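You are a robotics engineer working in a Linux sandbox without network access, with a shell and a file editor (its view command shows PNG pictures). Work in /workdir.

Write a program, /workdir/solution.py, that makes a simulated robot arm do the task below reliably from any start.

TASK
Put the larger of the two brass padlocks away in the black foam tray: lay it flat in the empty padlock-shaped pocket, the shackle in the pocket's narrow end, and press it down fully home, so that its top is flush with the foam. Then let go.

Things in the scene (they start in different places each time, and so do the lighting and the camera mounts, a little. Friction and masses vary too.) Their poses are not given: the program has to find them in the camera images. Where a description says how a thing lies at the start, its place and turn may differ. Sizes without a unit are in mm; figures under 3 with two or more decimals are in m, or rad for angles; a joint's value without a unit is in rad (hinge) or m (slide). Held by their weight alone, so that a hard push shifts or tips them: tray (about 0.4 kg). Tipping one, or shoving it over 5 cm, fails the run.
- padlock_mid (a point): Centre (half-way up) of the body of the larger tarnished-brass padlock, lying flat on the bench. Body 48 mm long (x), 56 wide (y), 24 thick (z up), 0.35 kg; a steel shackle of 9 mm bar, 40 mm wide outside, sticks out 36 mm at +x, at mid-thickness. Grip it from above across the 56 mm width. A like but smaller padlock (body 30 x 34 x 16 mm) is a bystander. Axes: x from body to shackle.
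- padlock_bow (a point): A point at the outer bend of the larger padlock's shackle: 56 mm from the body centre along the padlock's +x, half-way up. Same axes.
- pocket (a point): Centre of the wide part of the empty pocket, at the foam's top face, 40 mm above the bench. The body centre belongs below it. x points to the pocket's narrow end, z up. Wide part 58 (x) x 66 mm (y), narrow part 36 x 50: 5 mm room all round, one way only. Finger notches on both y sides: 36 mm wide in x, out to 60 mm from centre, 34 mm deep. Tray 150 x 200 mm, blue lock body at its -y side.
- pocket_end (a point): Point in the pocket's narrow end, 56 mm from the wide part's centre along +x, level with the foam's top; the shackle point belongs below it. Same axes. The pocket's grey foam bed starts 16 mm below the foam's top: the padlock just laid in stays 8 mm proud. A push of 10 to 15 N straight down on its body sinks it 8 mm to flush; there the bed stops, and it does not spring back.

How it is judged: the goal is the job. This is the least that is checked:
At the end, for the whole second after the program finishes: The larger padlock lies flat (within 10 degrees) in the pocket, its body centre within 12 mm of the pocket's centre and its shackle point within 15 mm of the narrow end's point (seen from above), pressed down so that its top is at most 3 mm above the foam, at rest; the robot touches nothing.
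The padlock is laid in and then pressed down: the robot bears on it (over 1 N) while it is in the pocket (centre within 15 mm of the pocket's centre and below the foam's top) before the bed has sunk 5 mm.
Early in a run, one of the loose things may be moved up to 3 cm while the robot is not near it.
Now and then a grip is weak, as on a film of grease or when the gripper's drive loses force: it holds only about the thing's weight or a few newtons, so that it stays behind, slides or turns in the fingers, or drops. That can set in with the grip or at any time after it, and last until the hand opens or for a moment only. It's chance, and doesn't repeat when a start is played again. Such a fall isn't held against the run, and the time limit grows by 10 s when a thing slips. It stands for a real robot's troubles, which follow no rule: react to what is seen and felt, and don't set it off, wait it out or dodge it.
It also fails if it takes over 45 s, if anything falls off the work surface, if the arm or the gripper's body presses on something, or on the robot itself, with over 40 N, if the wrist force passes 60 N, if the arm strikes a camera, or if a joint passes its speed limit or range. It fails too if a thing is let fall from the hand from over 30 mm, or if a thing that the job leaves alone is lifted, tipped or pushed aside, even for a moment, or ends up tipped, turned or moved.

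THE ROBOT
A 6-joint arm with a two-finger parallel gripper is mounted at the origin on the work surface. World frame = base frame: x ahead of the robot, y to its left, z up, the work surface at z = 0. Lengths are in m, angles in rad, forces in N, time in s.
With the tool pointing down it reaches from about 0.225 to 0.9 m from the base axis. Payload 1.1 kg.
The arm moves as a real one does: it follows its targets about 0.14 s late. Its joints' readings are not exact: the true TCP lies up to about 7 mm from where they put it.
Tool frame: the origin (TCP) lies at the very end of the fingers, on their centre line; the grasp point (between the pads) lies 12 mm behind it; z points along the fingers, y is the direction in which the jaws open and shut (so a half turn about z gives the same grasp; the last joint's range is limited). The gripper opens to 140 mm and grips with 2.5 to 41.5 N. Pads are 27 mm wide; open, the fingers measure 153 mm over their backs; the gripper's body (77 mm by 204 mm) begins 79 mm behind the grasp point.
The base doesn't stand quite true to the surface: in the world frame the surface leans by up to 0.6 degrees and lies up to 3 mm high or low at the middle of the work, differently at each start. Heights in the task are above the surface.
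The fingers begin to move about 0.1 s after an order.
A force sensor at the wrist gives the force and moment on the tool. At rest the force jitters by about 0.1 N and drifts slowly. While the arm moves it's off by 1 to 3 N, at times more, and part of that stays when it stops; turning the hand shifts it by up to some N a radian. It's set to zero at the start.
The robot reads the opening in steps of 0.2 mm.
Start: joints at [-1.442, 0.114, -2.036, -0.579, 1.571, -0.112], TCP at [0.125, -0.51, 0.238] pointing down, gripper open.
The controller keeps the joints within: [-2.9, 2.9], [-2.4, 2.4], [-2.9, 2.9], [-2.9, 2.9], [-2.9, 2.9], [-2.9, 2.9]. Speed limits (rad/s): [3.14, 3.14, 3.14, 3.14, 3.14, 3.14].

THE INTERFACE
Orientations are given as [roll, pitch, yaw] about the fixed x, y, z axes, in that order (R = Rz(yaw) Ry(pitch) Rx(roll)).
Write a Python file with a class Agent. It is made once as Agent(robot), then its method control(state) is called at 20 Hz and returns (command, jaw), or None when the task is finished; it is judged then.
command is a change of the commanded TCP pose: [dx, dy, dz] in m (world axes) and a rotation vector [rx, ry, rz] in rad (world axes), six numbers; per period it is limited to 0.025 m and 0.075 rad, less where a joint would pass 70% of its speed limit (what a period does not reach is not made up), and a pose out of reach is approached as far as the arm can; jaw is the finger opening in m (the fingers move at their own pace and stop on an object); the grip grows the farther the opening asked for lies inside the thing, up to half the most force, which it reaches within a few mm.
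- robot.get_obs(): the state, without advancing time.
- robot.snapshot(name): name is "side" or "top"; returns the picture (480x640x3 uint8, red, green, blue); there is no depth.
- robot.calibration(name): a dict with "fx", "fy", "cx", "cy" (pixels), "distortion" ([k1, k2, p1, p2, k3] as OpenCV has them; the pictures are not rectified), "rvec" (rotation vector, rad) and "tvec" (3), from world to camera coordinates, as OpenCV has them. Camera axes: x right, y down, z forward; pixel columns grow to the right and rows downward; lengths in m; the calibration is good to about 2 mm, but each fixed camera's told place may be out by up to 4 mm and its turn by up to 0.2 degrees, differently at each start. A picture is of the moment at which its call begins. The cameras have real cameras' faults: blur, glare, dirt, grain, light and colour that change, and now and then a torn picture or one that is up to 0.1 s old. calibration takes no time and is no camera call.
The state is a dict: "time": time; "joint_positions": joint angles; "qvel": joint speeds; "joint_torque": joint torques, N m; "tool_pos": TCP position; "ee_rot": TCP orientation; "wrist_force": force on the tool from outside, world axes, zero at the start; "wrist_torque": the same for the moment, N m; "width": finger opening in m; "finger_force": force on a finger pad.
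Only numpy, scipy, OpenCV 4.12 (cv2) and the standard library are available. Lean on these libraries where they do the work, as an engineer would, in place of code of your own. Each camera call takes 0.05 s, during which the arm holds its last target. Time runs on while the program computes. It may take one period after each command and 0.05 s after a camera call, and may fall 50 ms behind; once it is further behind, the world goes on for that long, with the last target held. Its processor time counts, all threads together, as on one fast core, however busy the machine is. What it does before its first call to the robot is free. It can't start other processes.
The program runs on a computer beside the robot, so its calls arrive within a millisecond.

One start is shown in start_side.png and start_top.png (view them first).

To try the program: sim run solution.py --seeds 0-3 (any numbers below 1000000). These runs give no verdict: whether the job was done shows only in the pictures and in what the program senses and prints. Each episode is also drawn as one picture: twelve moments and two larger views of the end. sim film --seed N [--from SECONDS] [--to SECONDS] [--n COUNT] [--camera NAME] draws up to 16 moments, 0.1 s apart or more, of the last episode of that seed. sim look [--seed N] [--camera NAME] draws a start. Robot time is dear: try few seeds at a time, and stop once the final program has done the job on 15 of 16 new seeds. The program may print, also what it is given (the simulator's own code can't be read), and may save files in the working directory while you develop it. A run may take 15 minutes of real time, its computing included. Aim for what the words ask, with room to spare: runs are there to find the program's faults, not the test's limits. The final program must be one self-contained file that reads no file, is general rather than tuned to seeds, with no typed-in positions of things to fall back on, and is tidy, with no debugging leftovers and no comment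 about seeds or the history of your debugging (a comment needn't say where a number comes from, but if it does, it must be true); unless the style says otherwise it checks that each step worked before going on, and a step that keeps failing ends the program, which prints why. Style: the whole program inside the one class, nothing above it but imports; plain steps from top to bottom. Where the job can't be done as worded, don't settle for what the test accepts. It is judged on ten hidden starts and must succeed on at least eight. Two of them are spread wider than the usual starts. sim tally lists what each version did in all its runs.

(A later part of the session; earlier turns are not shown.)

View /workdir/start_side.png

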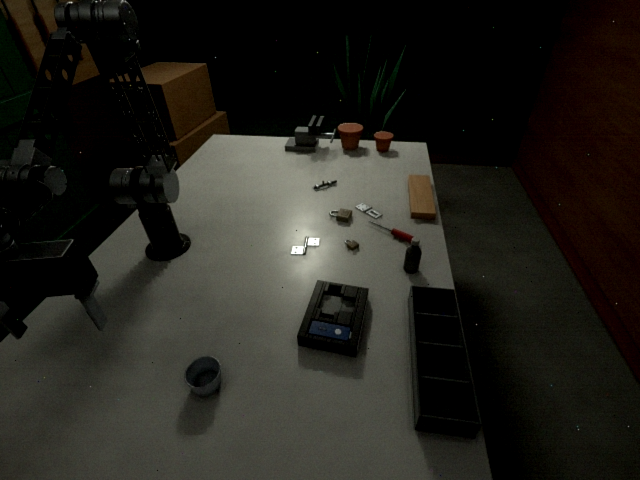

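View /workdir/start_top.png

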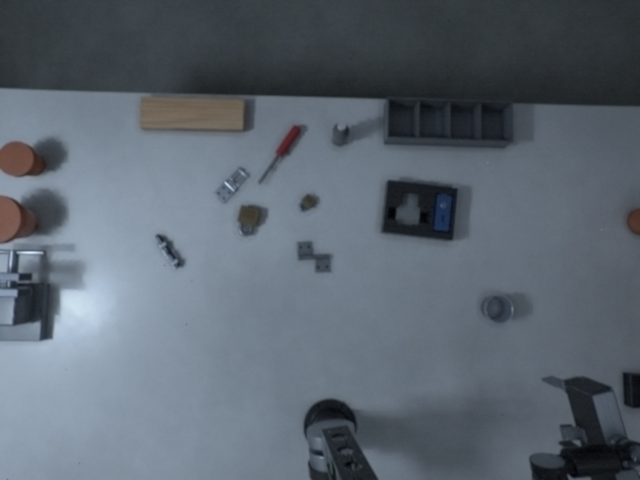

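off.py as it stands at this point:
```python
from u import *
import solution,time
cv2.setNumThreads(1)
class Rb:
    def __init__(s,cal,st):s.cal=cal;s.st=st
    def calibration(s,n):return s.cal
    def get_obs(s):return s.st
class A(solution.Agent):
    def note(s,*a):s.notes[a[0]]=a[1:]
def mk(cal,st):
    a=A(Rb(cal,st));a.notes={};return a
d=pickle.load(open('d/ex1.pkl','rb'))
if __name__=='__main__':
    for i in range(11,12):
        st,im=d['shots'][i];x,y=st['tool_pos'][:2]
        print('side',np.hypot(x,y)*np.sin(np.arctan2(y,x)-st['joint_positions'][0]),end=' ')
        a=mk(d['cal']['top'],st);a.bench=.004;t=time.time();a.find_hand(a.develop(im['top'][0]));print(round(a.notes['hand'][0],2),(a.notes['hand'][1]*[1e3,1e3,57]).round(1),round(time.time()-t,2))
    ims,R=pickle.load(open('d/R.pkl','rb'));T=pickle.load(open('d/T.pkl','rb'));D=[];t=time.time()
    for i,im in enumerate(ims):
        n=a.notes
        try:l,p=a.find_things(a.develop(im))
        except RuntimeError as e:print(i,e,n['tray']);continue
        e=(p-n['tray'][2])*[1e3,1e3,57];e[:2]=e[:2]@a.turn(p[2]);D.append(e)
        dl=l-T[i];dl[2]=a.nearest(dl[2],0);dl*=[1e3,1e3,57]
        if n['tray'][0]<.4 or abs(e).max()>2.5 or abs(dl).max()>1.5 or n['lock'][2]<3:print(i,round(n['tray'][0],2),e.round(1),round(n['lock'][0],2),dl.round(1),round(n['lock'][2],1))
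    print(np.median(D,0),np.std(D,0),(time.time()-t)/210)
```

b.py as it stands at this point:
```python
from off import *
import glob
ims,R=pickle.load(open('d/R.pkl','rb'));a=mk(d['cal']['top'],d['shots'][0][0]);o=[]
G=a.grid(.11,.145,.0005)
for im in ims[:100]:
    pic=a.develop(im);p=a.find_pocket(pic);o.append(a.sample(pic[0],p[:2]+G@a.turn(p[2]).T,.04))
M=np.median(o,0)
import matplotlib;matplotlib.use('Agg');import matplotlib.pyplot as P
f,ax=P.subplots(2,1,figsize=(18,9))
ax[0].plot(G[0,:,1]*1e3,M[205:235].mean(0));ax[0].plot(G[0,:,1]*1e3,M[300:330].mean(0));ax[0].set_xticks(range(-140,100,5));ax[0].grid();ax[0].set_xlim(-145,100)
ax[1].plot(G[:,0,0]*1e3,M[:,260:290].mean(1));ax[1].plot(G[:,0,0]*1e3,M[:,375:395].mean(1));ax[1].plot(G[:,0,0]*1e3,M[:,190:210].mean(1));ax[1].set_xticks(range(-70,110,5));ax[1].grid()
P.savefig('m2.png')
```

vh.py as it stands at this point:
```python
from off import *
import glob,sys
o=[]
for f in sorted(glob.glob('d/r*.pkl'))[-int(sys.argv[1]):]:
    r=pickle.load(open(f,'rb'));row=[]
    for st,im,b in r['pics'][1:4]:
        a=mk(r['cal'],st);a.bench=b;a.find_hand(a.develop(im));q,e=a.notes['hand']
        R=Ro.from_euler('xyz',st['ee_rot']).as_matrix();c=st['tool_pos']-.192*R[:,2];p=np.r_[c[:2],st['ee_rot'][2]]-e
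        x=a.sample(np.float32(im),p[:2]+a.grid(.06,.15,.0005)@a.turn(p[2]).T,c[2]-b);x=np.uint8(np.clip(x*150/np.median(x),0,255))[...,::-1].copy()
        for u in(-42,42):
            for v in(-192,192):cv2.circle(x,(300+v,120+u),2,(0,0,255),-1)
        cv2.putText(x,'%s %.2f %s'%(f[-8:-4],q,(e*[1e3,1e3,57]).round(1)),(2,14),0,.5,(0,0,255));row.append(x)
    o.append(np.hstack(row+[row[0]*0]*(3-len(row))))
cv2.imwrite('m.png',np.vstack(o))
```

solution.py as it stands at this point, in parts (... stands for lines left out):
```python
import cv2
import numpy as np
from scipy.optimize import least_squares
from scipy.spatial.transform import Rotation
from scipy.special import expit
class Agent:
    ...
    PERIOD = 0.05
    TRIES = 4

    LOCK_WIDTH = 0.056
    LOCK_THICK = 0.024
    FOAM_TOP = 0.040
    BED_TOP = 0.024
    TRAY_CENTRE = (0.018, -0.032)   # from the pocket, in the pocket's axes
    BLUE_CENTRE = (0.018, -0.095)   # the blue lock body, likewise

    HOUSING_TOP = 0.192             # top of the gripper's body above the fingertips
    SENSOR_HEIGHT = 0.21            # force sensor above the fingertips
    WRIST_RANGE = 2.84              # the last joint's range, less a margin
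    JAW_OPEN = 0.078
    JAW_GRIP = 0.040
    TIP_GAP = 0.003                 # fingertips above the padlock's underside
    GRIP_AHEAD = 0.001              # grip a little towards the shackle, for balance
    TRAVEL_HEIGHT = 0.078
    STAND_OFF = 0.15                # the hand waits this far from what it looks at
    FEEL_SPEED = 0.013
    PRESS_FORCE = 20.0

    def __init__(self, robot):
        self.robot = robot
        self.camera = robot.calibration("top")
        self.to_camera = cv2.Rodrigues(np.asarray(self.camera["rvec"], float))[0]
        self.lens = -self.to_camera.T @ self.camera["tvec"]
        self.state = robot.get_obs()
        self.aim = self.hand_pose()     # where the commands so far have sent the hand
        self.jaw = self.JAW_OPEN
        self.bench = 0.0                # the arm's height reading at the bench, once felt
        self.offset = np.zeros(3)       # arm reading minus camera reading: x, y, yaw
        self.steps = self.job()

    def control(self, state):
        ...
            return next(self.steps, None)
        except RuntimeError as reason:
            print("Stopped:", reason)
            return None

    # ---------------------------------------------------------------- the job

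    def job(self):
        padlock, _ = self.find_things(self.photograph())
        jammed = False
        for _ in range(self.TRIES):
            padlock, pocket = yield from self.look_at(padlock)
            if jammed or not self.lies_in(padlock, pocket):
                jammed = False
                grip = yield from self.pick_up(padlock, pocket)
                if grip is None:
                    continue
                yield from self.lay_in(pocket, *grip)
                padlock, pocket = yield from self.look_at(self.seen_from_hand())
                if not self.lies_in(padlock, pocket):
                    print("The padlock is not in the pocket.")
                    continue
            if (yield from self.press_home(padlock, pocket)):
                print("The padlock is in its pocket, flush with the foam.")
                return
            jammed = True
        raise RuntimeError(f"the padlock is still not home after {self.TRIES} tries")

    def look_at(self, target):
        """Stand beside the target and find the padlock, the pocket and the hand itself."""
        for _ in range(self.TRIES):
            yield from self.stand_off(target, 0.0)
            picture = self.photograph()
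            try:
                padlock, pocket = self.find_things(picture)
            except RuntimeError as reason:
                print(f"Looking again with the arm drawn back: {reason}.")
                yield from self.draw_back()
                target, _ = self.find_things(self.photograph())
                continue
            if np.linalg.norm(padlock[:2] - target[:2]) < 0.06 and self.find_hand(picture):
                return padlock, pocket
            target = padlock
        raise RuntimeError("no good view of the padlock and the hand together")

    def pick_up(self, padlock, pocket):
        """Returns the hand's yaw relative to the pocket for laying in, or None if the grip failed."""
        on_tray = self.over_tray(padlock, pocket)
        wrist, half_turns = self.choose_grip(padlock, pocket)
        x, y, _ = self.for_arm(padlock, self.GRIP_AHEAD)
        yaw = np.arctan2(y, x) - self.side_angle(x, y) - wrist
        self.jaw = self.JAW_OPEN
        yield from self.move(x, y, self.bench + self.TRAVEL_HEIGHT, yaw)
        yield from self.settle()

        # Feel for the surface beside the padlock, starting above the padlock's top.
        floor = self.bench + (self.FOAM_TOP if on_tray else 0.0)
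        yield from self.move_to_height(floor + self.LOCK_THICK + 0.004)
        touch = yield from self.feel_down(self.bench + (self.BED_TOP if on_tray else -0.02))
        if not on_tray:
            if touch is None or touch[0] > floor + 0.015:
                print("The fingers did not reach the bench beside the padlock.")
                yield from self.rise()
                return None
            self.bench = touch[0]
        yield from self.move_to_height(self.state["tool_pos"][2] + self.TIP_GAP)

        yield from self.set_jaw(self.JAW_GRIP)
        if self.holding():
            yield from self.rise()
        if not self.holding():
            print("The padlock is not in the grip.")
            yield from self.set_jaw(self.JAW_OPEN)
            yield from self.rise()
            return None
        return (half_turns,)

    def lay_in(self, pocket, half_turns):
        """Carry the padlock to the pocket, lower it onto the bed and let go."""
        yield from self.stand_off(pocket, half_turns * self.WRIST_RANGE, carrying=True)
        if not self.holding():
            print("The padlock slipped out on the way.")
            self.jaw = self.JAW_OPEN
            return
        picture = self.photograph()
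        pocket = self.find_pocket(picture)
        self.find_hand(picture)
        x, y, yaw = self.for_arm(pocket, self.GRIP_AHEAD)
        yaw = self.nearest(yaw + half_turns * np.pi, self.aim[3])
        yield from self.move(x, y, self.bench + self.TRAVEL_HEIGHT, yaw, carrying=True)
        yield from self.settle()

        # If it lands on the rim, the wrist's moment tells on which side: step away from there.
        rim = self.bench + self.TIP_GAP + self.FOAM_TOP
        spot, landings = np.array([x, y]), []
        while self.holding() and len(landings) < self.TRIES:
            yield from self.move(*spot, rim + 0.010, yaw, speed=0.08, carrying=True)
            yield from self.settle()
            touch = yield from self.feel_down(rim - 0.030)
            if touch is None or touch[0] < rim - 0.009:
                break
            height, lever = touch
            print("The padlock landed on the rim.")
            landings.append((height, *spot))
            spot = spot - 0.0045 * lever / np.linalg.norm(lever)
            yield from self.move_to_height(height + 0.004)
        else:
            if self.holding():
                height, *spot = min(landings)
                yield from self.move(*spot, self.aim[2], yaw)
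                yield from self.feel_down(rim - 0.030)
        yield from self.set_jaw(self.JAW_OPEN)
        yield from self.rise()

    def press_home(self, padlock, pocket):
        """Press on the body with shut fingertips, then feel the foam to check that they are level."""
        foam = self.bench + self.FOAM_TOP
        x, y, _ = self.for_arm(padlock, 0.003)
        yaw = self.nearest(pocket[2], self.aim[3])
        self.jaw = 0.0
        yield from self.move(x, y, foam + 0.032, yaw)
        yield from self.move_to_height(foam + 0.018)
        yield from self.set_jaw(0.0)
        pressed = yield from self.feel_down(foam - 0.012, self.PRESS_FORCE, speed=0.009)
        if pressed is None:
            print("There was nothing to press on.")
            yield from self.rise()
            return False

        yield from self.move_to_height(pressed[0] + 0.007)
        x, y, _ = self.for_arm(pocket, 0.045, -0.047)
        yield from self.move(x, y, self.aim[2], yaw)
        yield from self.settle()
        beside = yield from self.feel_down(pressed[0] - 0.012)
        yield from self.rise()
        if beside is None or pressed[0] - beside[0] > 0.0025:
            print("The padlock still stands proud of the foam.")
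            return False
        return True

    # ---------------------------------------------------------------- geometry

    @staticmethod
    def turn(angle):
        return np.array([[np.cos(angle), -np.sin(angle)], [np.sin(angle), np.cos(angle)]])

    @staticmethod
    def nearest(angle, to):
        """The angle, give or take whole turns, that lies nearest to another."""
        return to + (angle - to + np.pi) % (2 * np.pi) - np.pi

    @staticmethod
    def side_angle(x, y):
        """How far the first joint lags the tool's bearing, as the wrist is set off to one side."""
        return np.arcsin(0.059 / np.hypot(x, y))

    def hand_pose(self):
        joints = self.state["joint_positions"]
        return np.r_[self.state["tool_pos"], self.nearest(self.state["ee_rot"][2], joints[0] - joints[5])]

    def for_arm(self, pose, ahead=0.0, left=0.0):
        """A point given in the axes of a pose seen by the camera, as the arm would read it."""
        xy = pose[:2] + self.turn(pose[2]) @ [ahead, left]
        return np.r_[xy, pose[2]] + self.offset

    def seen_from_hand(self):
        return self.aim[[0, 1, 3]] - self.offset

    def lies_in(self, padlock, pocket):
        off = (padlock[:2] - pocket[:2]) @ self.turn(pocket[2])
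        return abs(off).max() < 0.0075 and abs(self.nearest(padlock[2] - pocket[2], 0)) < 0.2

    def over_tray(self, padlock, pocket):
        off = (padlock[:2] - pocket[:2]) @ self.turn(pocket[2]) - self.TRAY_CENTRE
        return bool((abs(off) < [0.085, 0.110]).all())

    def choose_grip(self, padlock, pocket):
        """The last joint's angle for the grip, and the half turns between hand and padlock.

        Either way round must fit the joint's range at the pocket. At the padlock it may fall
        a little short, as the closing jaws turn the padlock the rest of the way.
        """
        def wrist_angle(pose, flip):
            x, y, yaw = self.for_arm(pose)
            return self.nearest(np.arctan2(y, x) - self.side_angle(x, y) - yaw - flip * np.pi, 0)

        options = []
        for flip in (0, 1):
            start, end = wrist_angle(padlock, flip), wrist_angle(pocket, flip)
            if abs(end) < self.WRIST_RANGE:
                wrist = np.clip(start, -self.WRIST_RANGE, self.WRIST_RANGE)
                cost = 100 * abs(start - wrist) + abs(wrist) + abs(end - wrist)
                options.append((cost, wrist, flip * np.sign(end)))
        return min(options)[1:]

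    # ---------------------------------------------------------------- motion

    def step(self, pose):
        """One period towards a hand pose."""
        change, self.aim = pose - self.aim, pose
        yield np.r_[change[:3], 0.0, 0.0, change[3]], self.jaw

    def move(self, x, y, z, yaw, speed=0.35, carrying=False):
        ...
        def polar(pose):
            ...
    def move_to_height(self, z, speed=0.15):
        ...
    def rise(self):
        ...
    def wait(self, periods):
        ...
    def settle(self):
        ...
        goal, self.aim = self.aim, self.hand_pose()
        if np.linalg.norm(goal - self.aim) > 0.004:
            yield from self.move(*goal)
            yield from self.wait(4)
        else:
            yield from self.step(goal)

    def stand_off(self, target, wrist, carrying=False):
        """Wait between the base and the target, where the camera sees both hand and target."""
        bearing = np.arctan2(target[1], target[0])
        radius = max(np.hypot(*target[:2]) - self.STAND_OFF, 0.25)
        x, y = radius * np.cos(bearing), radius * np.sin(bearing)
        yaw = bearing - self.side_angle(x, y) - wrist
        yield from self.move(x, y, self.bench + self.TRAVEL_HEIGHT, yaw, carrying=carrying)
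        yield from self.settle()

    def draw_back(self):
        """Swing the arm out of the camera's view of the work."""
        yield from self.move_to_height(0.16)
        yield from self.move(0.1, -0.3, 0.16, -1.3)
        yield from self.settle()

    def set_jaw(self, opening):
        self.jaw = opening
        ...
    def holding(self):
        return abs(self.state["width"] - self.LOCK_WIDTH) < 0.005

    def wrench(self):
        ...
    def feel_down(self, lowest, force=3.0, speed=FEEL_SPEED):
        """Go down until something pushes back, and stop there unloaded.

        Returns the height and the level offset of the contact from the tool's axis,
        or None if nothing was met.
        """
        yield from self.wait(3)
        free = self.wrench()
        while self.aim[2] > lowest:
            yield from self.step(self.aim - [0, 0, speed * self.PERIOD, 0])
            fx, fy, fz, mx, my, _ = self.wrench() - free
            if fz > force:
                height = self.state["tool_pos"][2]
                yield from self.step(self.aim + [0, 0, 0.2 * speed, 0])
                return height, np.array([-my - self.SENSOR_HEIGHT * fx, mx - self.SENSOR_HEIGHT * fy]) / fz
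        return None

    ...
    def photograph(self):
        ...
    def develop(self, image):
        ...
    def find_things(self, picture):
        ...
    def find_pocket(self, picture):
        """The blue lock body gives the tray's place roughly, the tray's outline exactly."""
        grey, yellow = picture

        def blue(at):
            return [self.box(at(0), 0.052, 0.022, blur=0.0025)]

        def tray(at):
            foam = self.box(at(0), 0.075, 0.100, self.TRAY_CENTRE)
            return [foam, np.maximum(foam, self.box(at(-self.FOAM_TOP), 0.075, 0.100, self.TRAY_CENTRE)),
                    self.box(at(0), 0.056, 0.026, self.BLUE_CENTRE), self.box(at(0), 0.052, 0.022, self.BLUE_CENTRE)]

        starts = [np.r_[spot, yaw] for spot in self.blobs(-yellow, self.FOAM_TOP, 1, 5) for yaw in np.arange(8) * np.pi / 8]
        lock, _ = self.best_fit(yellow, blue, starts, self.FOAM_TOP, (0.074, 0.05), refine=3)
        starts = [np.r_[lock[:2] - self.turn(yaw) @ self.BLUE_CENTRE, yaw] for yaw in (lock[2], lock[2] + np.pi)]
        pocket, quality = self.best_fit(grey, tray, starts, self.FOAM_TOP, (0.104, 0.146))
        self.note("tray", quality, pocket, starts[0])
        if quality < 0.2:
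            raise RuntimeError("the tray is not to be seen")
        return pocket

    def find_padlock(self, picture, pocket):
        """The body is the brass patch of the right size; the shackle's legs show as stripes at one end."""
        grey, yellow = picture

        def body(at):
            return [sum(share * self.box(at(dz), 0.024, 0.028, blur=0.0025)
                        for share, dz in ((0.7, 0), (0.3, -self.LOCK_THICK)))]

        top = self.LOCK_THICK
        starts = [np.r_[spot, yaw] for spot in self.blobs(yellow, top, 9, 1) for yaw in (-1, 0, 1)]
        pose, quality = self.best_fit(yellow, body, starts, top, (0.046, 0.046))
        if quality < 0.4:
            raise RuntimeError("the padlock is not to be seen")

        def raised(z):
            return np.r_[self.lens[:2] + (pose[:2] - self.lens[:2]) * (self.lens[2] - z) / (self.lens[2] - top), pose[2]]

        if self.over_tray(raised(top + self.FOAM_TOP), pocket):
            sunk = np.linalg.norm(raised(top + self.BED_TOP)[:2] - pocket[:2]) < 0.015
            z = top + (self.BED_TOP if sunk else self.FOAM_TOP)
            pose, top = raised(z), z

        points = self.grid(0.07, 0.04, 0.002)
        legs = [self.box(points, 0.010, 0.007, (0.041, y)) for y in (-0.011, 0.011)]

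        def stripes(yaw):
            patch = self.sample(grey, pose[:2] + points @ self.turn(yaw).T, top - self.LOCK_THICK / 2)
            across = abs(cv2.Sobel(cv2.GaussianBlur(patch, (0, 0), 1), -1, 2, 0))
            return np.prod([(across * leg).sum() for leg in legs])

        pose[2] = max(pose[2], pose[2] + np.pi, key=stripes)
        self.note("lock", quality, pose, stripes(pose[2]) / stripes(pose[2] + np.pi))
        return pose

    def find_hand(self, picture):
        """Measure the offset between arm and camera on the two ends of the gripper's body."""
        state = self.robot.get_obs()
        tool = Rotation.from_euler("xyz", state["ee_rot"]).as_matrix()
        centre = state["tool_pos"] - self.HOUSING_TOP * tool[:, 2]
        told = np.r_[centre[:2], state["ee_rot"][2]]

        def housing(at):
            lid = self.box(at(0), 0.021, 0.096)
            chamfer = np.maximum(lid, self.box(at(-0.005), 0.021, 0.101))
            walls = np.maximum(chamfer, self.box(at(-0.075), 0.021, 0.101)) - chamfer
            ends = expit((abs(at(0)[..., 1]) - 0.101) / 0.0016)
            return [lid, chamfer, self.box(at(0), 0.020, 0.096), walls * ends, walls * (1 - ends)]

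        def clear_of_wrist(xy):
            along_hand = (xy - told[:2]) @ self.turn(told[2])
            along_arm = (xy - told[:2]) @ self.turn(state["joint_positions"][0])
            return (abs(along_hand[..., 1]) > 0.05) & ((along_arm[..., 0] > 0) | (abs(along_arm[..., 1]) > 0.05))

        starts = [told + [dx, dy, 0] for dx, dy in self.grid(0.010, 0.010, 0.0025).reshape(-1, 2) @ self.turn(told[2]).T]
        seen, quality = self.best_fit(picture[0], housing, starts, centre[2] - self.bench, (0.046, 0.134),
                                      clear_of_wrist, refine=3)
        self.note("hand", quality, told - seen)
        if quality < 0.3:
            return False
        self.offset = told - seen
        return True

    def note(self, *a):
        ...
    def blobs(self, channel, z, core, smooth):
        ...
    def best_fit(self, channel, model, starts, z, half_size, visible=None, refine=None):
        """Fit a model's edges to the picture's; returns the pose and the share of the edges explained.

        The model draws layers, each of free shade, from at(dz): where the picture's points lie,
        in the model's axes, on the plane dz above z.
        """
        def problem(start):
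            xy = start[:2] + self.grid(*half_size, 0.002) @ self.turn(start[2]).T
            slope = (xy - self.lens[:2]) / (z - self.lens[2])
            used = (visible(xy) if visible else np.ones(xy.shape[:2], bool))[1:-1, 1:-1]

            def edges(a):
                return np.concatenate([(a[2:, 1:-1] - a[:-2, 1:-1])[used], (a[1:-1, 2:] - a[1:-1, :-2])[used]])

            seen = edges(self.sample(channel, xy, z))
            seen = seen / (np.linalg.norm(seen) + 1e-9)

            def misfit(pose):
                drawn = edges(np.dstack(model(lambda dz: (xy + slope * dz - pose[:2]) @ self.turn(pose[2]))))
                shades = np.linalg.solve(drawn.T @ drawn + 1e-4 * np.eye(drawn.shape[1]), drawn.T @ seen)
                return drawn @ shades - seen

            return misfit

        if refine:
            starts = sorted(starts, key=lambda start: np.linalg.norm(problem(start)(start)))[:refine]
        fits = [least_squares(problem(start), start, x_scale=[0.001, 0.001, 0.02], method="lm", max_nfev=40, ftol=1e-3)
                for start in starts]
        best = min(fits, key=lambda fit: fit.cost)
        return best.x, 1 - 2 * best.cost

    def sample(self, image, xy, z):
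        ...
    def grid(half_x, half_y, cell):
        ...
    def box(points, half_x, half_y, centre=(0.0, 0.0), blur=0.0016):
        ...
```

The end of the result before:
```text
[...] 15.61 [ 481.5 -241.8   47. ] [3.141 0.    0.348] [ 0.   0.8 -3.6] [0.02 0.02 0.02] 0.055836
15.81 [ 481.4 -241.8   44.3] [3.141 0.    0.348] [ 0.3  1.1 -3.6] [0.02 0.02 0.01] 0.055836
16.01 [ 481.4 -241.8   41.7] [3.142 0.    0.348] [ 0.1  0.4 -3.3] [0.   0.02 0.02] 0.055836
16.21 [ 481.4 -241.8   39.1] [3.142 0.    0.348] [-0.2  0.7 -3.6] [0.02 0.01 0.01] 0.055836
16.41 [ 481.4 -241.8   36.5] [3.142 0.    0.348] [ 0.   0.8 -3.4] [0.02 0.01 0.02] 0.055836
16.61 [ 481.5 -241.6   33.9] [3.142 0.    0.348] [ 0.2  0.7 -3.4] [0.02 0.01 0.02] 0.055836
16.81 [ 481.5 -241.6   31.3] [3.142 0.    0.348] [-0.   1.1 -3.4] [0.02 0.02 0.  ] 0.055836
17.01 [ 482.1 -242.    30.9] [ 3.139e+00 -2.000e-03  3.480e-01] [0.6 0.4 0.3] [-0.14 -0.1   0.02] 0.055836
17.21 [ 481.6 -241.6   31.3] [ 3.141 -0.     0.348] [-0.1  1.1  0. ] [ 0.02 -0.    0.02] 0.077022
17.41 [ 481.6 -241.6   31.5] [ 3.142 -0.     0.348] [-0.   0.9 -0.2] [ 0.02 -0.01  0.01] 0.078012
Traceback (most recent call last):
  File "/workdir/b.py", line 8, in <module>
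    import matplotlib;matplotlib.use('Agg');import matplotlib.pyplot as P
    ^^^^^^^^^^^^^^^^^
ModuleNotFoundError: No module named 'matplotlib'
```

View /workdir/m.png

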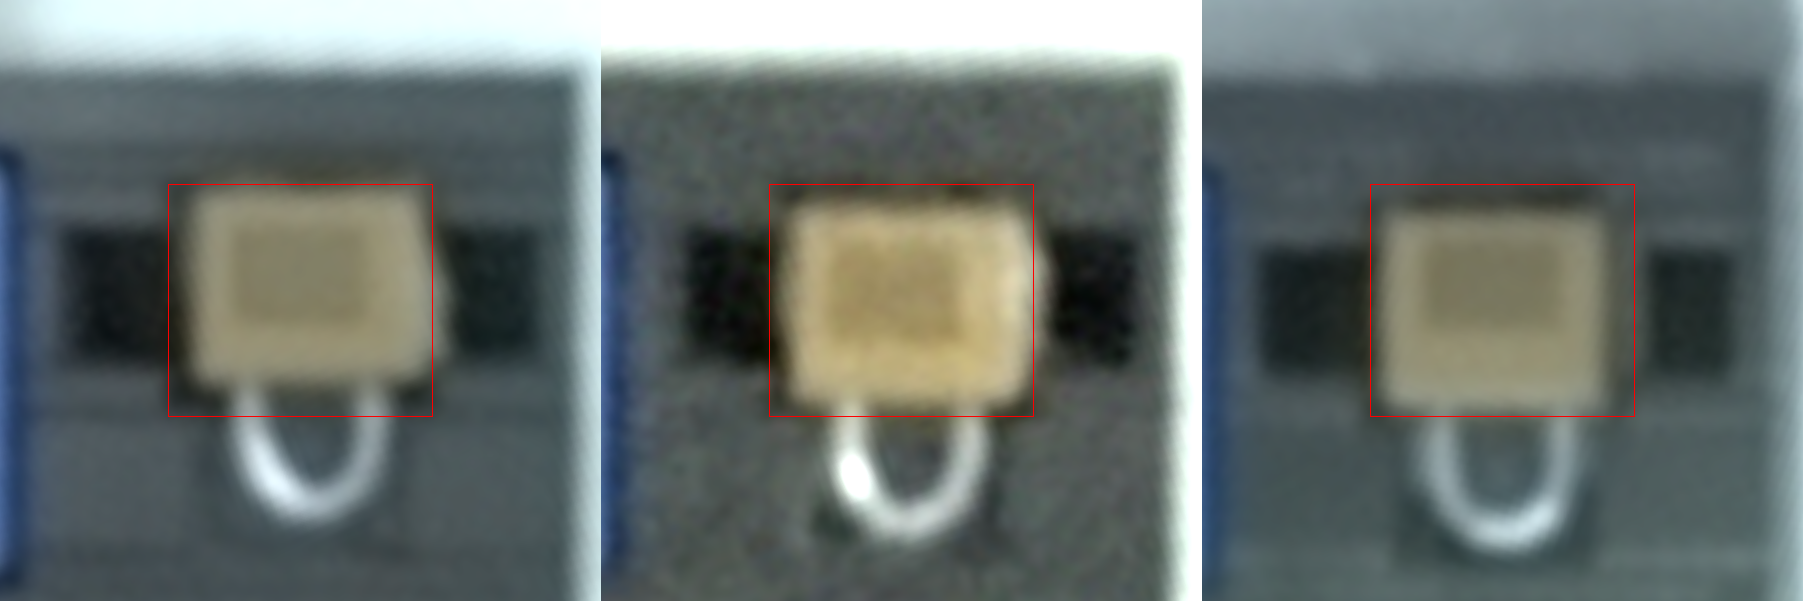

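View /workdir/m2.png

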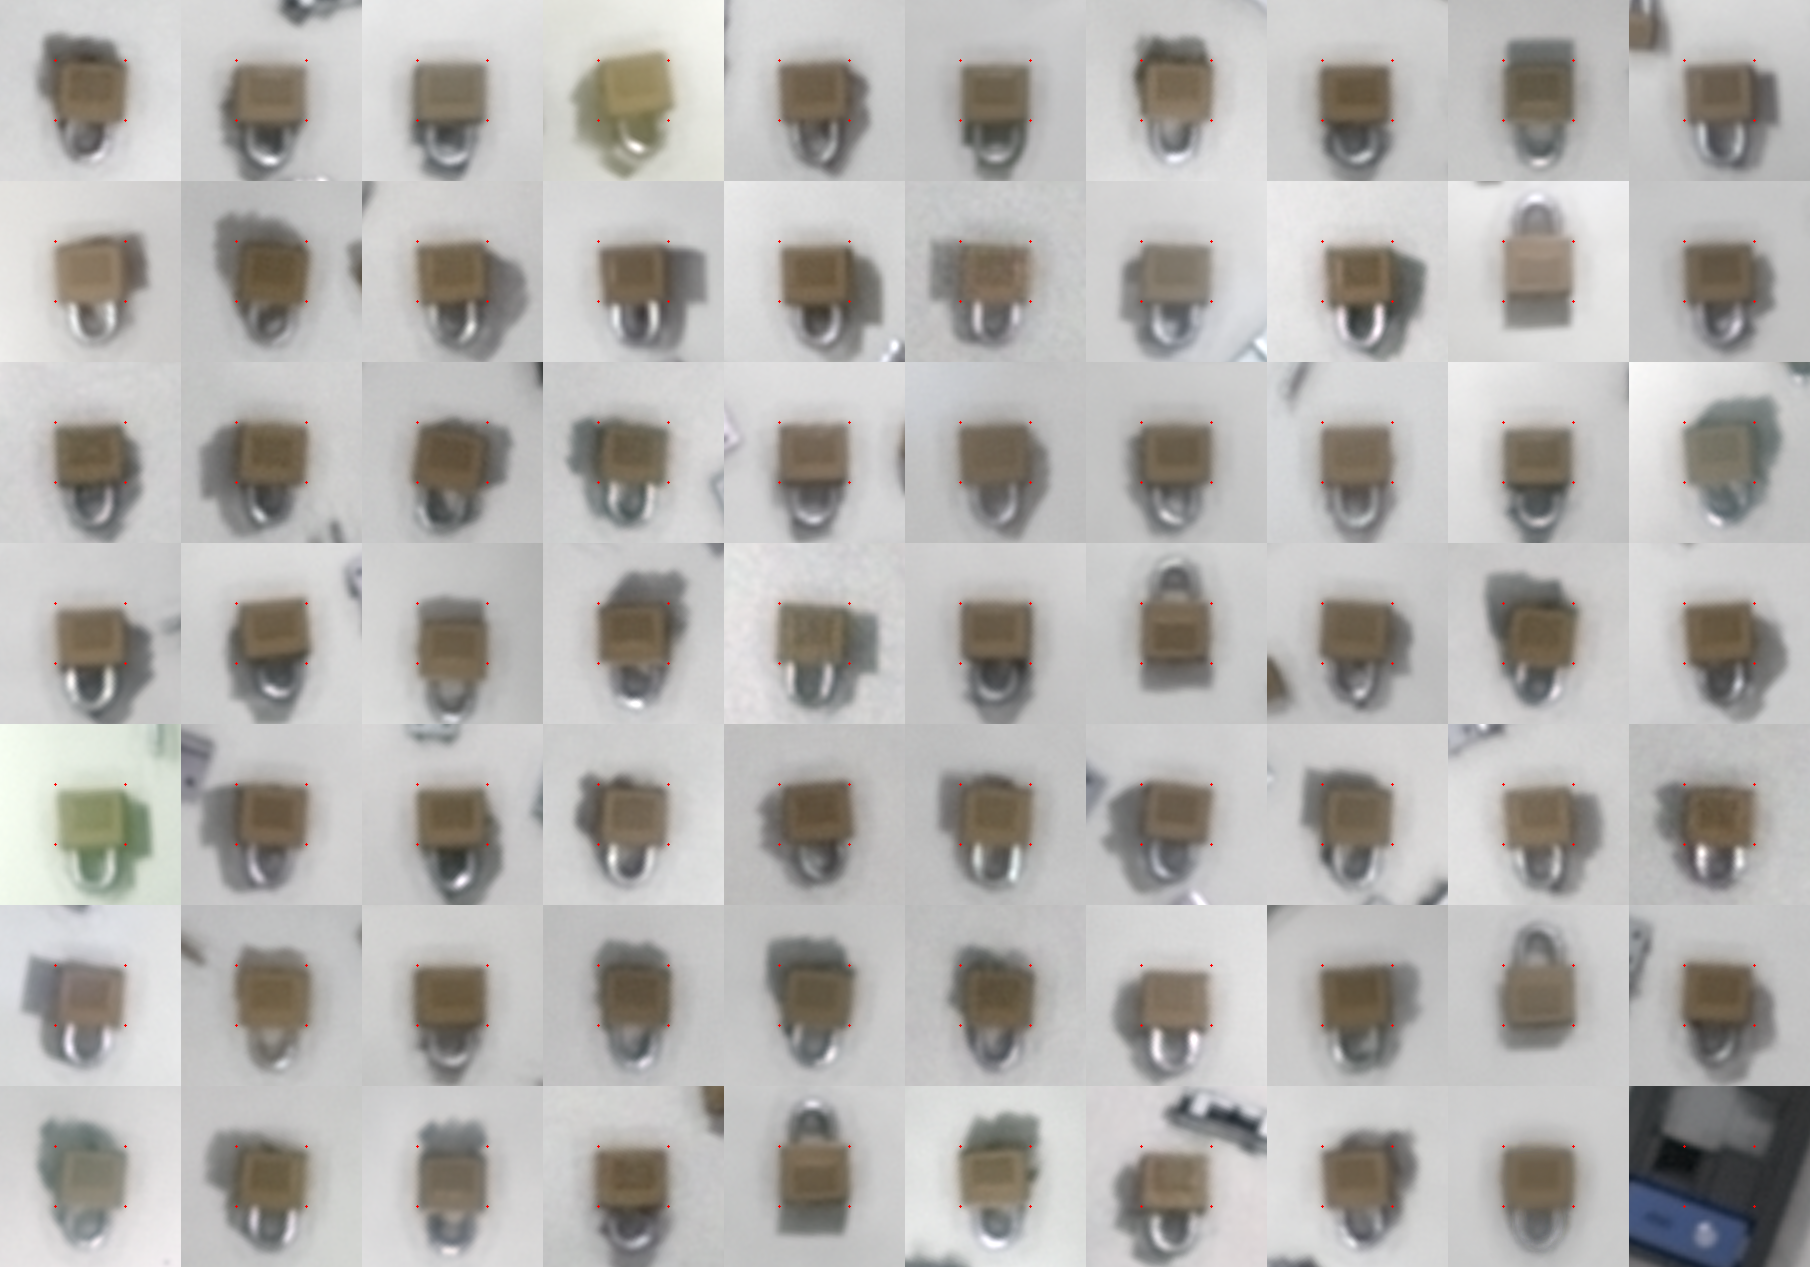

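```bash
cd /workdir; cat > b.py <<'E'
from off import *
from scipy.special import expit
ims,R=pickle.load(open('d/R.pkl','rb'));a=mk(d['cal']['top'],d['shots'][0][0])
B=a.box;TC=a.TRAY_CENTRE;BC=a.BLUE_CENTRE
def sil(at):return np.maximum(B(at(0),.075,.1,TC),B(at(-.04),.075,.1,TC))
def blue(at):return [B(at(0),.056,.026,BC),B(at(0),.052,.022,BC)]
def notch(at):return B(at(0),.018,.06)*expit((abs(at(-.016)[...,1])-.033)/.0016)
def bed(at):return np.maximum(B(at(-.016),.029,.033),B(at(-.016),.047,.025,(.018,0)))*np.maximum.reduce([B(at(0),.029,.033),B(at(0),.047,.025,(.018,0)),B(at(0),.018,.06)])
def sides(at):
    s=sil(at);p=at(0)-TC;u=p[...,0]/.075;v=p[...,1]/.1
    return [s-1*0]
M={'old':None,'sil':lambda at:[sil(at)]+blue(at),'sil+notch':lambda at:[sil(at),notch(at),bed(at)]+blue(at)}
E={k:[] for k in M};G=a.grid(.11,.145,.0005);acc={k:[] for k in M}
for im in ims[:120]:
    pic=a.develop(im);p0=a.find_pocket(pic)
    for k,m in M.items():
        p=p0 if m is None else a.best_fit(pic[0],m,[p0],.04,(.104,.146))[0]
        g=a.sample(pic[0],p[:2]+G@a.turn(p[2]).T,.04);acc[k].append(g);e=[]
        for sl in(np.s_[:,378:398],np.s_[:,186:206]):
            pr=np.gradient(cv2.GaussianBlur(g[sl].mean(1),(0,0),2).ravel());e.append((pr[170:200].argmin()+170+pr[240:270].argmax()+240)/2*.5-110)
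        pr=np.gradient(g[210:235].mean(0));y=(pr[395:418].argmax()+395)*.5-145
        y2=(pr[160:190].argmin()+160)*.5-145
        E[k].append(e+[y,y2,(p[2]-p0[2])*57])
for k in M:print(k,np.median(E[k],0).round(2),np.std(E[k],0).round(2),np.percentile(np.abs(np.array(E[k])[:,0]),[90,100]))
g=np.median(acc['sil'],0);print([(int(v),round(float(g[210:235,int(290+2*v)].mean()),2)) for v in list(range(-72,-50,2))+list(range(52,84,2))])
E
OMP_NUM_THREADS=1 python3 b.py
```

```text
old [  0.25   0.    60.   -56.75   0.  ] [1.55 1.76 2.46 3.67 0.  ] [2.5 5. ]
sil [  0.    -0.25  59.5  -55.75   0.  ] [1.71 1.97 2.07 3.62 0.06] [2.75 5.  ]
sil+notch [  0.    -0.25  59.5  -56.     0.  ] [1.63 1.9  2.01 3.58 0.06] [2.525 4.5  ]
[(-72, 0.25), (-70, 0.23), (-68, 0.26), (-66, 0.28), (-64, 0.3), (-62, 0.31), (-60, 0.29), (-58, 0.26), (-56, 0.23), (-54, 0.2), (-52, 0.17), (52, 0.11), (54, 0.12), (56, 0.14), (58, 0.18), (60, 0.23), (62, 0.27), (64, 0.3), (66, 0.35), (68, 0.43), (70, 0.52), (72, 0.61), (74, 0.69), (76, 0.76), (78, 0.81), (80, 0.84), (82, 0.86)]
```

```bash
cd /workdir; python3 - <<'E'
s=open('solution.py').read()
s=s.replace("np.dstack(model(lambda dz: (xy + slope * dz - pose[:2]) @ self.turn(pose[2])))","np.dstack(model(lambda dz: (xy + slope * dz - pose[:2]) @ self.turn(pose[2]), *pose[3:]))")
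s=s.replace("x_scale=[0.001, 0.001, 0.02], method=\"lm\", max_nfev=40","x_scale=\"jac\", method=\"lm\", max_nfev=12 * len(start)")
s=s.replace("return best.x, 1 - 2 * best.cost","self.x=best.x\n        return best.x[:3], 1 - 2 * best.cost")
open('solution.py','w').write(s)
E
cat > b.py <<'E'
from off import *
import glob
B=solution.Agent.box;TC=(.018,-.032);BC=(.018,-.095)
def m(at,hx,hy):return [np.maximum(B(at(0),hx,hy,TC),B(at(-.04),hx,hy,TC)),B(at(0),.056,.026,BC),B(at(0),.052,.022,BC)]
o=[]
for f in sorted(glob.glob('d/r*.pkl')):
    r=pickle.load(open(f,'rb'));st,im,b=r['pics'][2];a=mk(r['cal'],st);pic=a.develop(im);p0=a.find_pocket(pic)
    p,q=a.best_fit(pic[0],m,[np.r_[p0,.075,.1]],.04,(.104,.146));print(((p-p0)[:2]@a.turn(p[2])*1e3).round(1),(p-p0)[2]*57,a.x[3:]*1e3,q)
    x=a.sample(pic[0],p[:2]+(a.grid(.1,.12,.0004)+TC)@a.turn(p[2]).T,.04);x=cv2.cvtColor(np.uint8(np.clip(x*330,0,255)),8)
    for u in(-75,75):
        for v in(-100,-50,0,50,100):cv2.circle(x,(int(300+v*2.5),int(250+u*2.5)),2,(0,0,255),-1)
    for u in(-18,18):
        for v in(-60,-45,45,60):cv2.circle(x,(int(300+(v+32)*2.5),int(250+(u-18)*2.5)),2,(0,0,255),-1)
    o.append(x)
cv2.imwrite('m.png',np.hstack(o))
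E
OMP_NUM_THREADS=1 python3 b.py
```

View /workdir/m.png

```text
[ 0.6 -0.6] -0.09562376501811887 [74.35348136 98.84928949] 0.623376031060928
[ 1.4 -0.6] -0.059549734973193436 [73.75365395 98.31911882] 0.5404922808601786
[ 0.3 -0.7] -0.08900289468470013 [74.43022372 99.0553417 ] 0.5578616709796382
```

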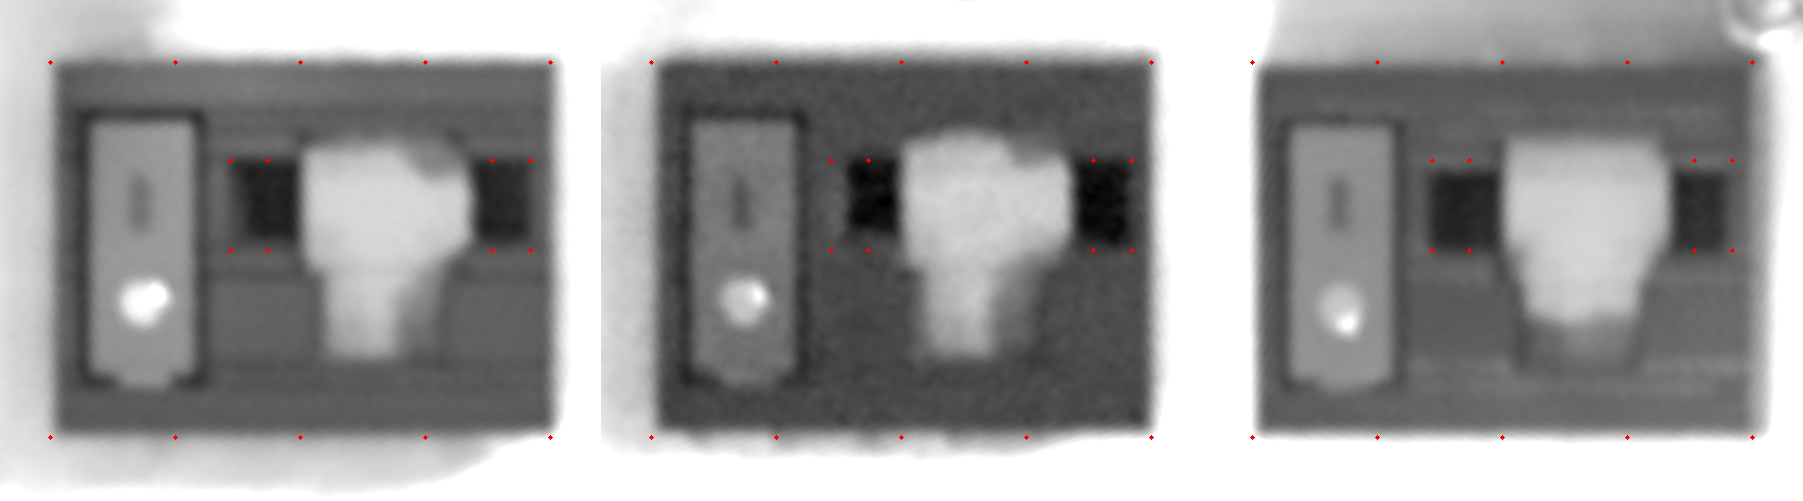

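```bash
cd /workdir; python3 - <<'E'
s=open('solution.py').read()
a=s.index("    def job(self):");b=s.index("    # ---------------------------------------------------------------- geometry")
s=s[:a]+'''    def job(self):
        """Each round starts with a look, and what is seen decides the next step."""
        padlock, _ = self.find_things(self.photograph())
        jammed = False
        for _ in range(self.ROUNDS):
            padlock, pocket = yield from self.look_at(padlock)
            if self.lies_in(padlock, pocket) and not jammed:
                if (yield from self.press_home(padlock, pocket)):
                    print("The padlock is in its pocket, flush with the foam.")
                    return
                jammed = True
                continue

            jammed = False
            wrist, wrist_at_pocket = self.choose_grip(padlock, pocket)
            if (yield from self.pick_up(padlock, pocket, wrist)):
                if (yield from self.carry(pocket, wrist_at_pocket)):
                    yield from self.lay_in()
                yield from self.let_go()
                padlock = self.aim[[0, 1, 3]]
        raise RuntimeError(f"the padlock is still not home after {self.ROUNDS} rounds")

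    def look_at(self, target):
        """Stand beside where the padlock should be; find it, the pocket and the hand itself."""
        for _ in range(self.TRIES):
            yield from self.stand_off(target, self.wrist())
            picture = self.photograph()
            self.find_hand(picture)
            try:
                padlock, pocket = self.find_things(picture)
                if self.offset is not None and np.linalg.norm(padlock[:2] - target[:2]) < 0.05:
                    return padlock, pocket
            except RuntimeError as reason:
                print(f"Looking again with the arm drawn back, as {reason}.")
                yield from self.draw_back()
                padlock, pocket = self.find_things(self.photograph())
                if self.offset is not None:
                    return padlock, pocket
            target = padlock
        raise RuntimeError("there is no good view of the padlock and the hand together")

    def pick_up(self, padlock, pocket, wrist):
        """Feel for the surface beside the padlock, grip across its width and lift it."""
        x, y, _ = self.for_arm(padlock, self.GRIP_AHEAD)
        self.jaw = self.JAW_OPEN
        yield from self.move(x, y, self.bench + self.TRAVEL_HEIGHT, self.first_joint(x, y) - wrist)
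        yield from self.settle()

        on_tray = self.over_tray(padlock, pocket, 0.005)
        clear = self.LOCK_THICK + 0.004
        if on_tray:
            clear += self.FOAM_TOP
        elif self.over_tray(padlock, pocket, 0.050):
            clear = self.FOAM_TOP + 0.010
        yield from self.move_to_height(self.bench + clear)
        touch = yield from self.feel_down(self.bench + (self.BED_TOP if on_tray else -0.015))
        floor = self.aim[2] if touch is None else touch[0]
        yield from self.move_to_height(floor + self.TIP_GAP)

        yield from self.set_jaw(self.JAW_GRIP)
        if abs(self.state["width"] - self.LOCK_WIDTH) > 0.004:
            print("The jaws did not close on the padlock's width.")
            yield from self.let_go()
            return False
        if not on_tray and floor < 0.016:
            self.bench = floor
        yield from self.rise()
        return True

    def carry(self, pocket, wrist):
        """Stop beside the tray for a fresh look at the pocket and the hand, then go above the pocket."""
        yield from self.stand_off(pocket, wrist, carrying=True)
        if self.holding():
            picture = self.photograph()
            self.find_hand(picture)
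            try:
                pocket = self.find_pocket(picture)
            except RuntimeError as reason:
                print(f"Going by the last look, as {reason}.")
            x, y, yaw = self.for_arm(pocket, self.GRIP_AHEAD)
            planned = self.first_joint(x, y) - wrist
            yaw += np.pi * np.round((planned - yaw) / np.pi)
            yield from self.move(x, y, self.bench + self.TRAVEL_HEIGHT, yaw, carrying=True)
        if not self.holding():
            print("The padlock slipped out of the grip.")
        return self.holding()

    def lay_in(self):
        """Lower the padlock onto the bed. If it lands on the rim, step away from that side."""
        rim = self.bench + self.TIP_GAP + self.FOAM_TOP
        yield from self.settle()
        yield from self.move_to_height(rim + 0.010, speed=0.08)
        landings = []
        while self.holding():
            touch = yield from self.feel_down(rim - 0.032)
            if touch is None or touch[0] < rim - 0.009:
                return
            print("The padlock touched down early.")
            height, lever = touch
            landings.append((height, *self.aim[:2]))
            deepest, *spot = min(landings)
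            # One that has slid down in the fingers meets the bed early too: take the deepest landing.
            if height > deepest + 0.008:
                yield from self.move_to_height(height + 0.005)
                yield from self.move(*spot, *self.aim[2:])
                yield from self.feel_down(rim - 0.032)
                return
            if len(landings) == self.TRIES:
                return
            yield from self.move_to_height(height + 0.005)
            yield from self.move(*(self.aim[:2] - 0.0045 * lever / np.linalg.norm(lever)), *self.aim[2:])

    def let_go(self):
        yield from self.set_jaw(self.JAW_OPEN)
        yield from self.rise()

    def press_home(self, padlock, pocket):
        """Press on the body with shut fingertips, then feel the foam to check that the two are level."""
        foam = self.bench + self.FOAM_TOP
        x, y, _ = self.for_arm(padlock, 0.003)
        self.jaw = 0.0
        yield from self.move(x, y, self.bench + self.TRAVEL_HEIGHT, self.first_joint(x, y) - self.wrist())
        yield from self.move_to_height(foam + 0.021)
        pressed = yield from self.feel_down(foam - 0.014, self.PRESS_FORCE, speed=0.011)
        if pressed is None:
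            print("There was nothing to press on.")
            yield from self.rise()
            return False

        yield from self.move_to_height(pressed[0] + 0.008)
        yield from self.wait(2)
        x, y, _ = self.for_arm(pocket, 0.050, 0.047)
        yield from self.move(x, y, self.aim[2], self.first_joint(x, y) - self.wrist(), speed=0.2)
        beside = yield from self.feel_down(pressed[0] - 0.006)
        yield from self.rise()
        yield from self.wait(4)
        if beside is None or pressed[0] - beside[0] > 0.002:
            print("The padlock still stands proud of the foam.")
            return False
        return True

'''+s[b:]
s=s.replace("    TRIES = 4\n","    ROUNDS = 6\n    TRIES = 3\n").replace("PRESS_FORCE = 20.0","PRESS_FORCE = 21.0")
s=s.replace("        self.offset = np.zeros(3)       # arm reading minus camera reading: x, y, yaw\n","        self.offset = None              # arm reading minus camera reading: x, y, yaw\n        self.offset_place = None        # where that was measured\n")
a=s.index("    @staticmethod\n    def side_angle");b=s.index("    # ---------------------------------------------------------------- motion")
s=s[:a]+'''    @staticmethod
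    def first_joint(x, y):
        """The first joint's angle with the hand pointing down at x, y; the wrist is set off to one side."""
        return np.arctan2(y, x) - np.arcsin(0.059 / np.hypot(x, y))

    def wrist(self):
        """The last joint's angle at the aim."""
        return self.first_joint(*self.aim[:2]) - self.aim[3]

    def hand_pose(self):
        joints = self.state["joint_positions"]
        return np.r_[self.state["tool_pos"], self.nearest(self.state["ee_rot"][2], joints[0] - joints[5])]

    def for_arm(self, pose, ahead=0.0, left=0.0):
        """A point given in the axes of a pose seen by the camera, as the arm would read it."""
        xy = pose[:2] + self.turn(pose[2]) @ [ahead, left]
        xy = self.offset_place + self.turn(self.offset[2]) @ (xy - self.offset_place)
        return np.r_[xy, pose[2]] + self.offset

    def lies_in(self, padlock, pocket):
        off = (padlock[:2] - pocket[:2]) @ self.turn(pocket[2])
        return abs(off).max() < 0.008 and abs(self.nearest(padlock[2] - pocket[2], 0)) < 0.25

    def over_tray(self, padlock, pocket, margin):
        off = (padlock[:2] - pocket[:2]) @ self.turn(pocket[2]) - self.TRAY_CENTRE
        return (abs(off) - margin < self.TRAY_HALF).all()

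    def choose_grip(self, padlock, pocket):
        """The last joint's angles at the padlock and at the pocket, with the hand either way round.

        The angle at the pocket must lie in the joint's range. At the padlock it may fall
        a little short, as the closing jaws turn the padlock the rest of the way.
        """
        options = []
        for flip in (0, np.pi):
            wanted, end = (self.nearest(self.first_joint(x, y) - yaw - flip, 0)
                           for x, y, yaw in map(self.for_arm, (padlock, pocket)))
            if abs(end) < self.WRIST_RANGE:
                start = np.clip(wanted, -self.WRIST_RANGE, self.WRIST_RANGE)
                cost = 100 * abs(wanted - start) + abs(start - self.wrist()) + abs(end - start)
                options.append((cost, start, end))
        return min(options)[1:]

'''+s[b:]
s=s.replace("    TRAY_CENTRE =","    TRAY_HALF = (0.075, 0.100)\n    TRAY_CENTRE =")
a=s.index("    def stand_off");b=s.index("    def draw_back")
s=s[:a]+'''    def stand_off(self, target, wrist, carrying=False):
        """Wait where the camera sees both hand and target, with the gripper's body across the arm."""
        bearing = np.arctan2(target[1], target[0])
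        radius = np.hypot(*target[:2]) - self.STAND_OFF
        if radius < 0.21:   # no room between the base and the target: wait to one side
            radius, bearing = 0.30, bearing + (0.8 if bearing < 0.2 else -0.8)
        x, y = self.turn(bearing) @ [max(radius, 0.24), 0]
        wrist = np.clip(np.pi * np.round(wrist / np.pi), -self.WRIST_RANGE, self.WRIST_RANGE)
        yield from self.move(x, y, self.bench + self.TRAVEL_HEIGHT, self.first_joint(x, y) - wrist, carrying=carrying)
        yield from self.settle()

'''+s[b:]
s=s.replace("yield from self.move(0.1, -0.3, 0.16, -1.3)","yield from self.move(0.1, -0.3, 0.16, self.first_joint(0.1, -0.3) - self.wrist())")
s=s.replace('''return abs(self.state["width"] - self.LOCK_WIDTH) < 0.005''','''return self.state["width"] > self.JAW_GRIP + 0.004''')
s=s.replace('''            if fz > force:
                height = self.state["tool_pos"][2]
                yield from self.step(self.aim + [0, 0, 0.2 * speed, 0])
                return height, np.array([-my - self.SENSOR_HEIGHT * fx, mx - self.SENSOR_HEIGHT * fy]) / fz
''','''            if fz > force:
                height = self.state["tool_pos"][2]
                yield from self.step(self.aim + [0, 0, 0.2 * speed, 0])
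                if (self.wrench() - free)[2] > 0.7 * force:    # a real contact outlasts one reading
                    return height, np.array([-my - self.SENSOR_HEIGHT * fx, mx - self.SENSOR_HEIGHT * fy]) / fz
''')
s=s.replace('''        yield from self.wait(3)
        free = self.wrench()
''','''        yield from self.wait(3)
        readings = []
        for _ in range(3):
            yield from self.wait(1)
            readings.append(self.wrench())
        free = np.mean(readings, axis=0)
''')
a=s.index("        def tray(at):");b=s.index("        starts = [np.r_[spot, yaw] for spot in self.blobs(-yellow")
s=s[:a]+'''        def tray(at, half_x, half_y):
            top, bottom = (self.box(at(dz), half_x, half_y, self.TRAY_CENTRE) for dz in (0, -self.FOAM_TOP))
            return [np.maximum(top, bottom), self.box(at(0), 0.056, 0.026, self.BLUE_CENTRE),
                    self.box(at(0), 0.052, 0.022, self.BLUE_CENTRE)]

'''+s[b:]
s=s.replace("self.BLUE_CENTRE, yaw] for yaw in (lock[2], lock[2] + np.pi)]","self.BLUE_CENTRE, yaw, self.TRAY_HALF]\n                  for yaw in (lock[2], lock[2] + np.pi)]")
s=s.replace("self.FOAM_TOP, (0.104, 0.146))","self.FOAM_TOP, (0.104, 0.146), refine=1)")
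s=s.replace("self.over_tray(raised(top + self.FOAM_TOP), pocket)","self.over_tray(raised(top + self.FOAM_TOP), pocket, 0.005)")
s=s.replace('''            return [lid, chamfer, self.box(at(0), 0.020, 0.096), walls * ends, walls * (1 - ends)]''','''            layers = [lid, chamfer, self.box(at(0), 0.020, 0.096), walls * ends, walls * (1 - ends)]
            left = expit(at(0)[..., 1] / 0.0016)    # the two ends catch the light differently
            return [layer * side for layer in layers for side in (left, 1 - left)]''')
s=s.replace('''        if quality < 0.3:
            return False
        self.offset = told - seen
        return True
''','''        if quality > 0.3 and abs(told - seen).max() < 0.04:
            self.offset, self.offset_place = told - seen, seen[:2]
''')
s=s.replace("self.x=best.x\n        ","")
open('solution.py','w').write(s)
E
python3 vh.py 3
cat > c.py <<'E'
from off import *
ims,R=pickle.load(open('d/R.pkl','rb'));T=pickle.load(open('d/T.pkl','rb'));a=mk(d['cal']['top'],d['shots'][0][0]);a.offset=np.zeros(3);a.offset_place=np.zeros(2);Q=[]
for i,im in enumerate(ims[:200]):
    l,p=a.find_things(a.develop(im));w,e=a.choose_grip(l,p);m=a.nearest(2*(a.first_joint(*l[:2])-l[2]-w),0)/2;Q.append(a.notes['tray'][0])
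    if abs(m)>.01 or abs(e)>2 or abs(a.nearest(l[2]-T[i][2],0))>.1 or abs(p[2]+np.pi)%(2*np.pi)<2:print(100+i,round(m,2),round(w,2),round(e,2),end=' | ')
print(min(Q))
E
OMP_NUM_THREADS=1 python3 c.py
```

View /workdir/m.png

```text
108 -0.0 1.46 2.74 | 109 0.0 0.24 2.79 | 110 0.0 0.76 2.76 | 113 0.0 0.14 2.53 | 114 0.0 0.38 2.41 | 117 0.28 2.84 -0.26 | 120 -0.0 -0.68 2.53 | 127 0.0 -0.52 2.29 | 129 -0.0 0.85 2.22 | 130 0.0 -0.53 2.8 | 133 -0.0 0.95 2.52 | 134 -0.0 0.35 2.47 | 135 0.0 -0.26 2.25 | 137 0.0 0.46 2.38 | 140 -0.04 -2.84 -0.0 | 142 -0.0 -0.66 2.26 | 148 0.0 0.16 2.39 | 151 0.0 1.29 2.59 | 169 0.0 0.22 2.37 | 170 -0.0 -0.1 2.23 | 172 -0.26 -2.84 -0.09 | 176 0.0 -0.54 2.21 | 177 -0.0 -0.81 2.39 | 178 0.0 1.13 2.32 | 182 0.0 1.07 2.6 | 185 0.0 1.41 2.77 | 188 0.0 -1.0 2.4 | 189 0.0 -0.08 2.52 | 191 0.0 1.17 2.76 | 192 0.0 -0.92 2.83 | 195 0.0 0.66 2.64 | 206 0.0 0.32 2.66 | 209 0.11 2.84 -0.2 | 210 0.0 0.52 2.32 | 211 0.0 0.48 2.7 | 212 -0.0 -0.14 2.41 | 213 0.0 -0.27 2.63 | 215 0.0 -0.97 2.36 | 218 0.0 -0.83 2.6 | 219 0.0 -1.23 2.18 | 221 -0.0 0.77 2.66 | 222 0.0 -0.68 2.2 | 223 0.0 -0.11 2.66 | 227 0.0 1.46 2.72 | 230 0.0 -0.9 2.19 | 233 0.0 -0.61 2.57 | 238 0.0 -0.0 2.48 | 239 0.0 -0.94 2.59 | 240 0.0 1.24 2.81 | 243 0.0 0.72 2.08 | 245 0.0 0.69 2.8 | 246 0.0 -0.86 2.46 | 247 0.0 -0.43 2.68 | 255 0.0 -0.6 2.47 | 257 0.0 -1.18 2.38 | 258 0.07 2.84 0.09 | 261 0.0 -0.2 2.69 | 262 -0.0 -0.45 2.36 | 265 0.0 1.28 2.52 | 269 0.0 -0.49 2.25 | 271 0.0 0.37 2.79 | 272 0.0 -0.66 2.62 | 276 -0.0 0.7 2.1 | 277 -0.15 -2.84 -0.01 | 280 0.0 0.36 2.69 | 292 -0.0 0.98 2.34 | 295 0.0 -0.63 2.18 | 297 0.0 -0.65 2.75 | 298 0.0 0.81 2.2 | 0.462540383186265
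```

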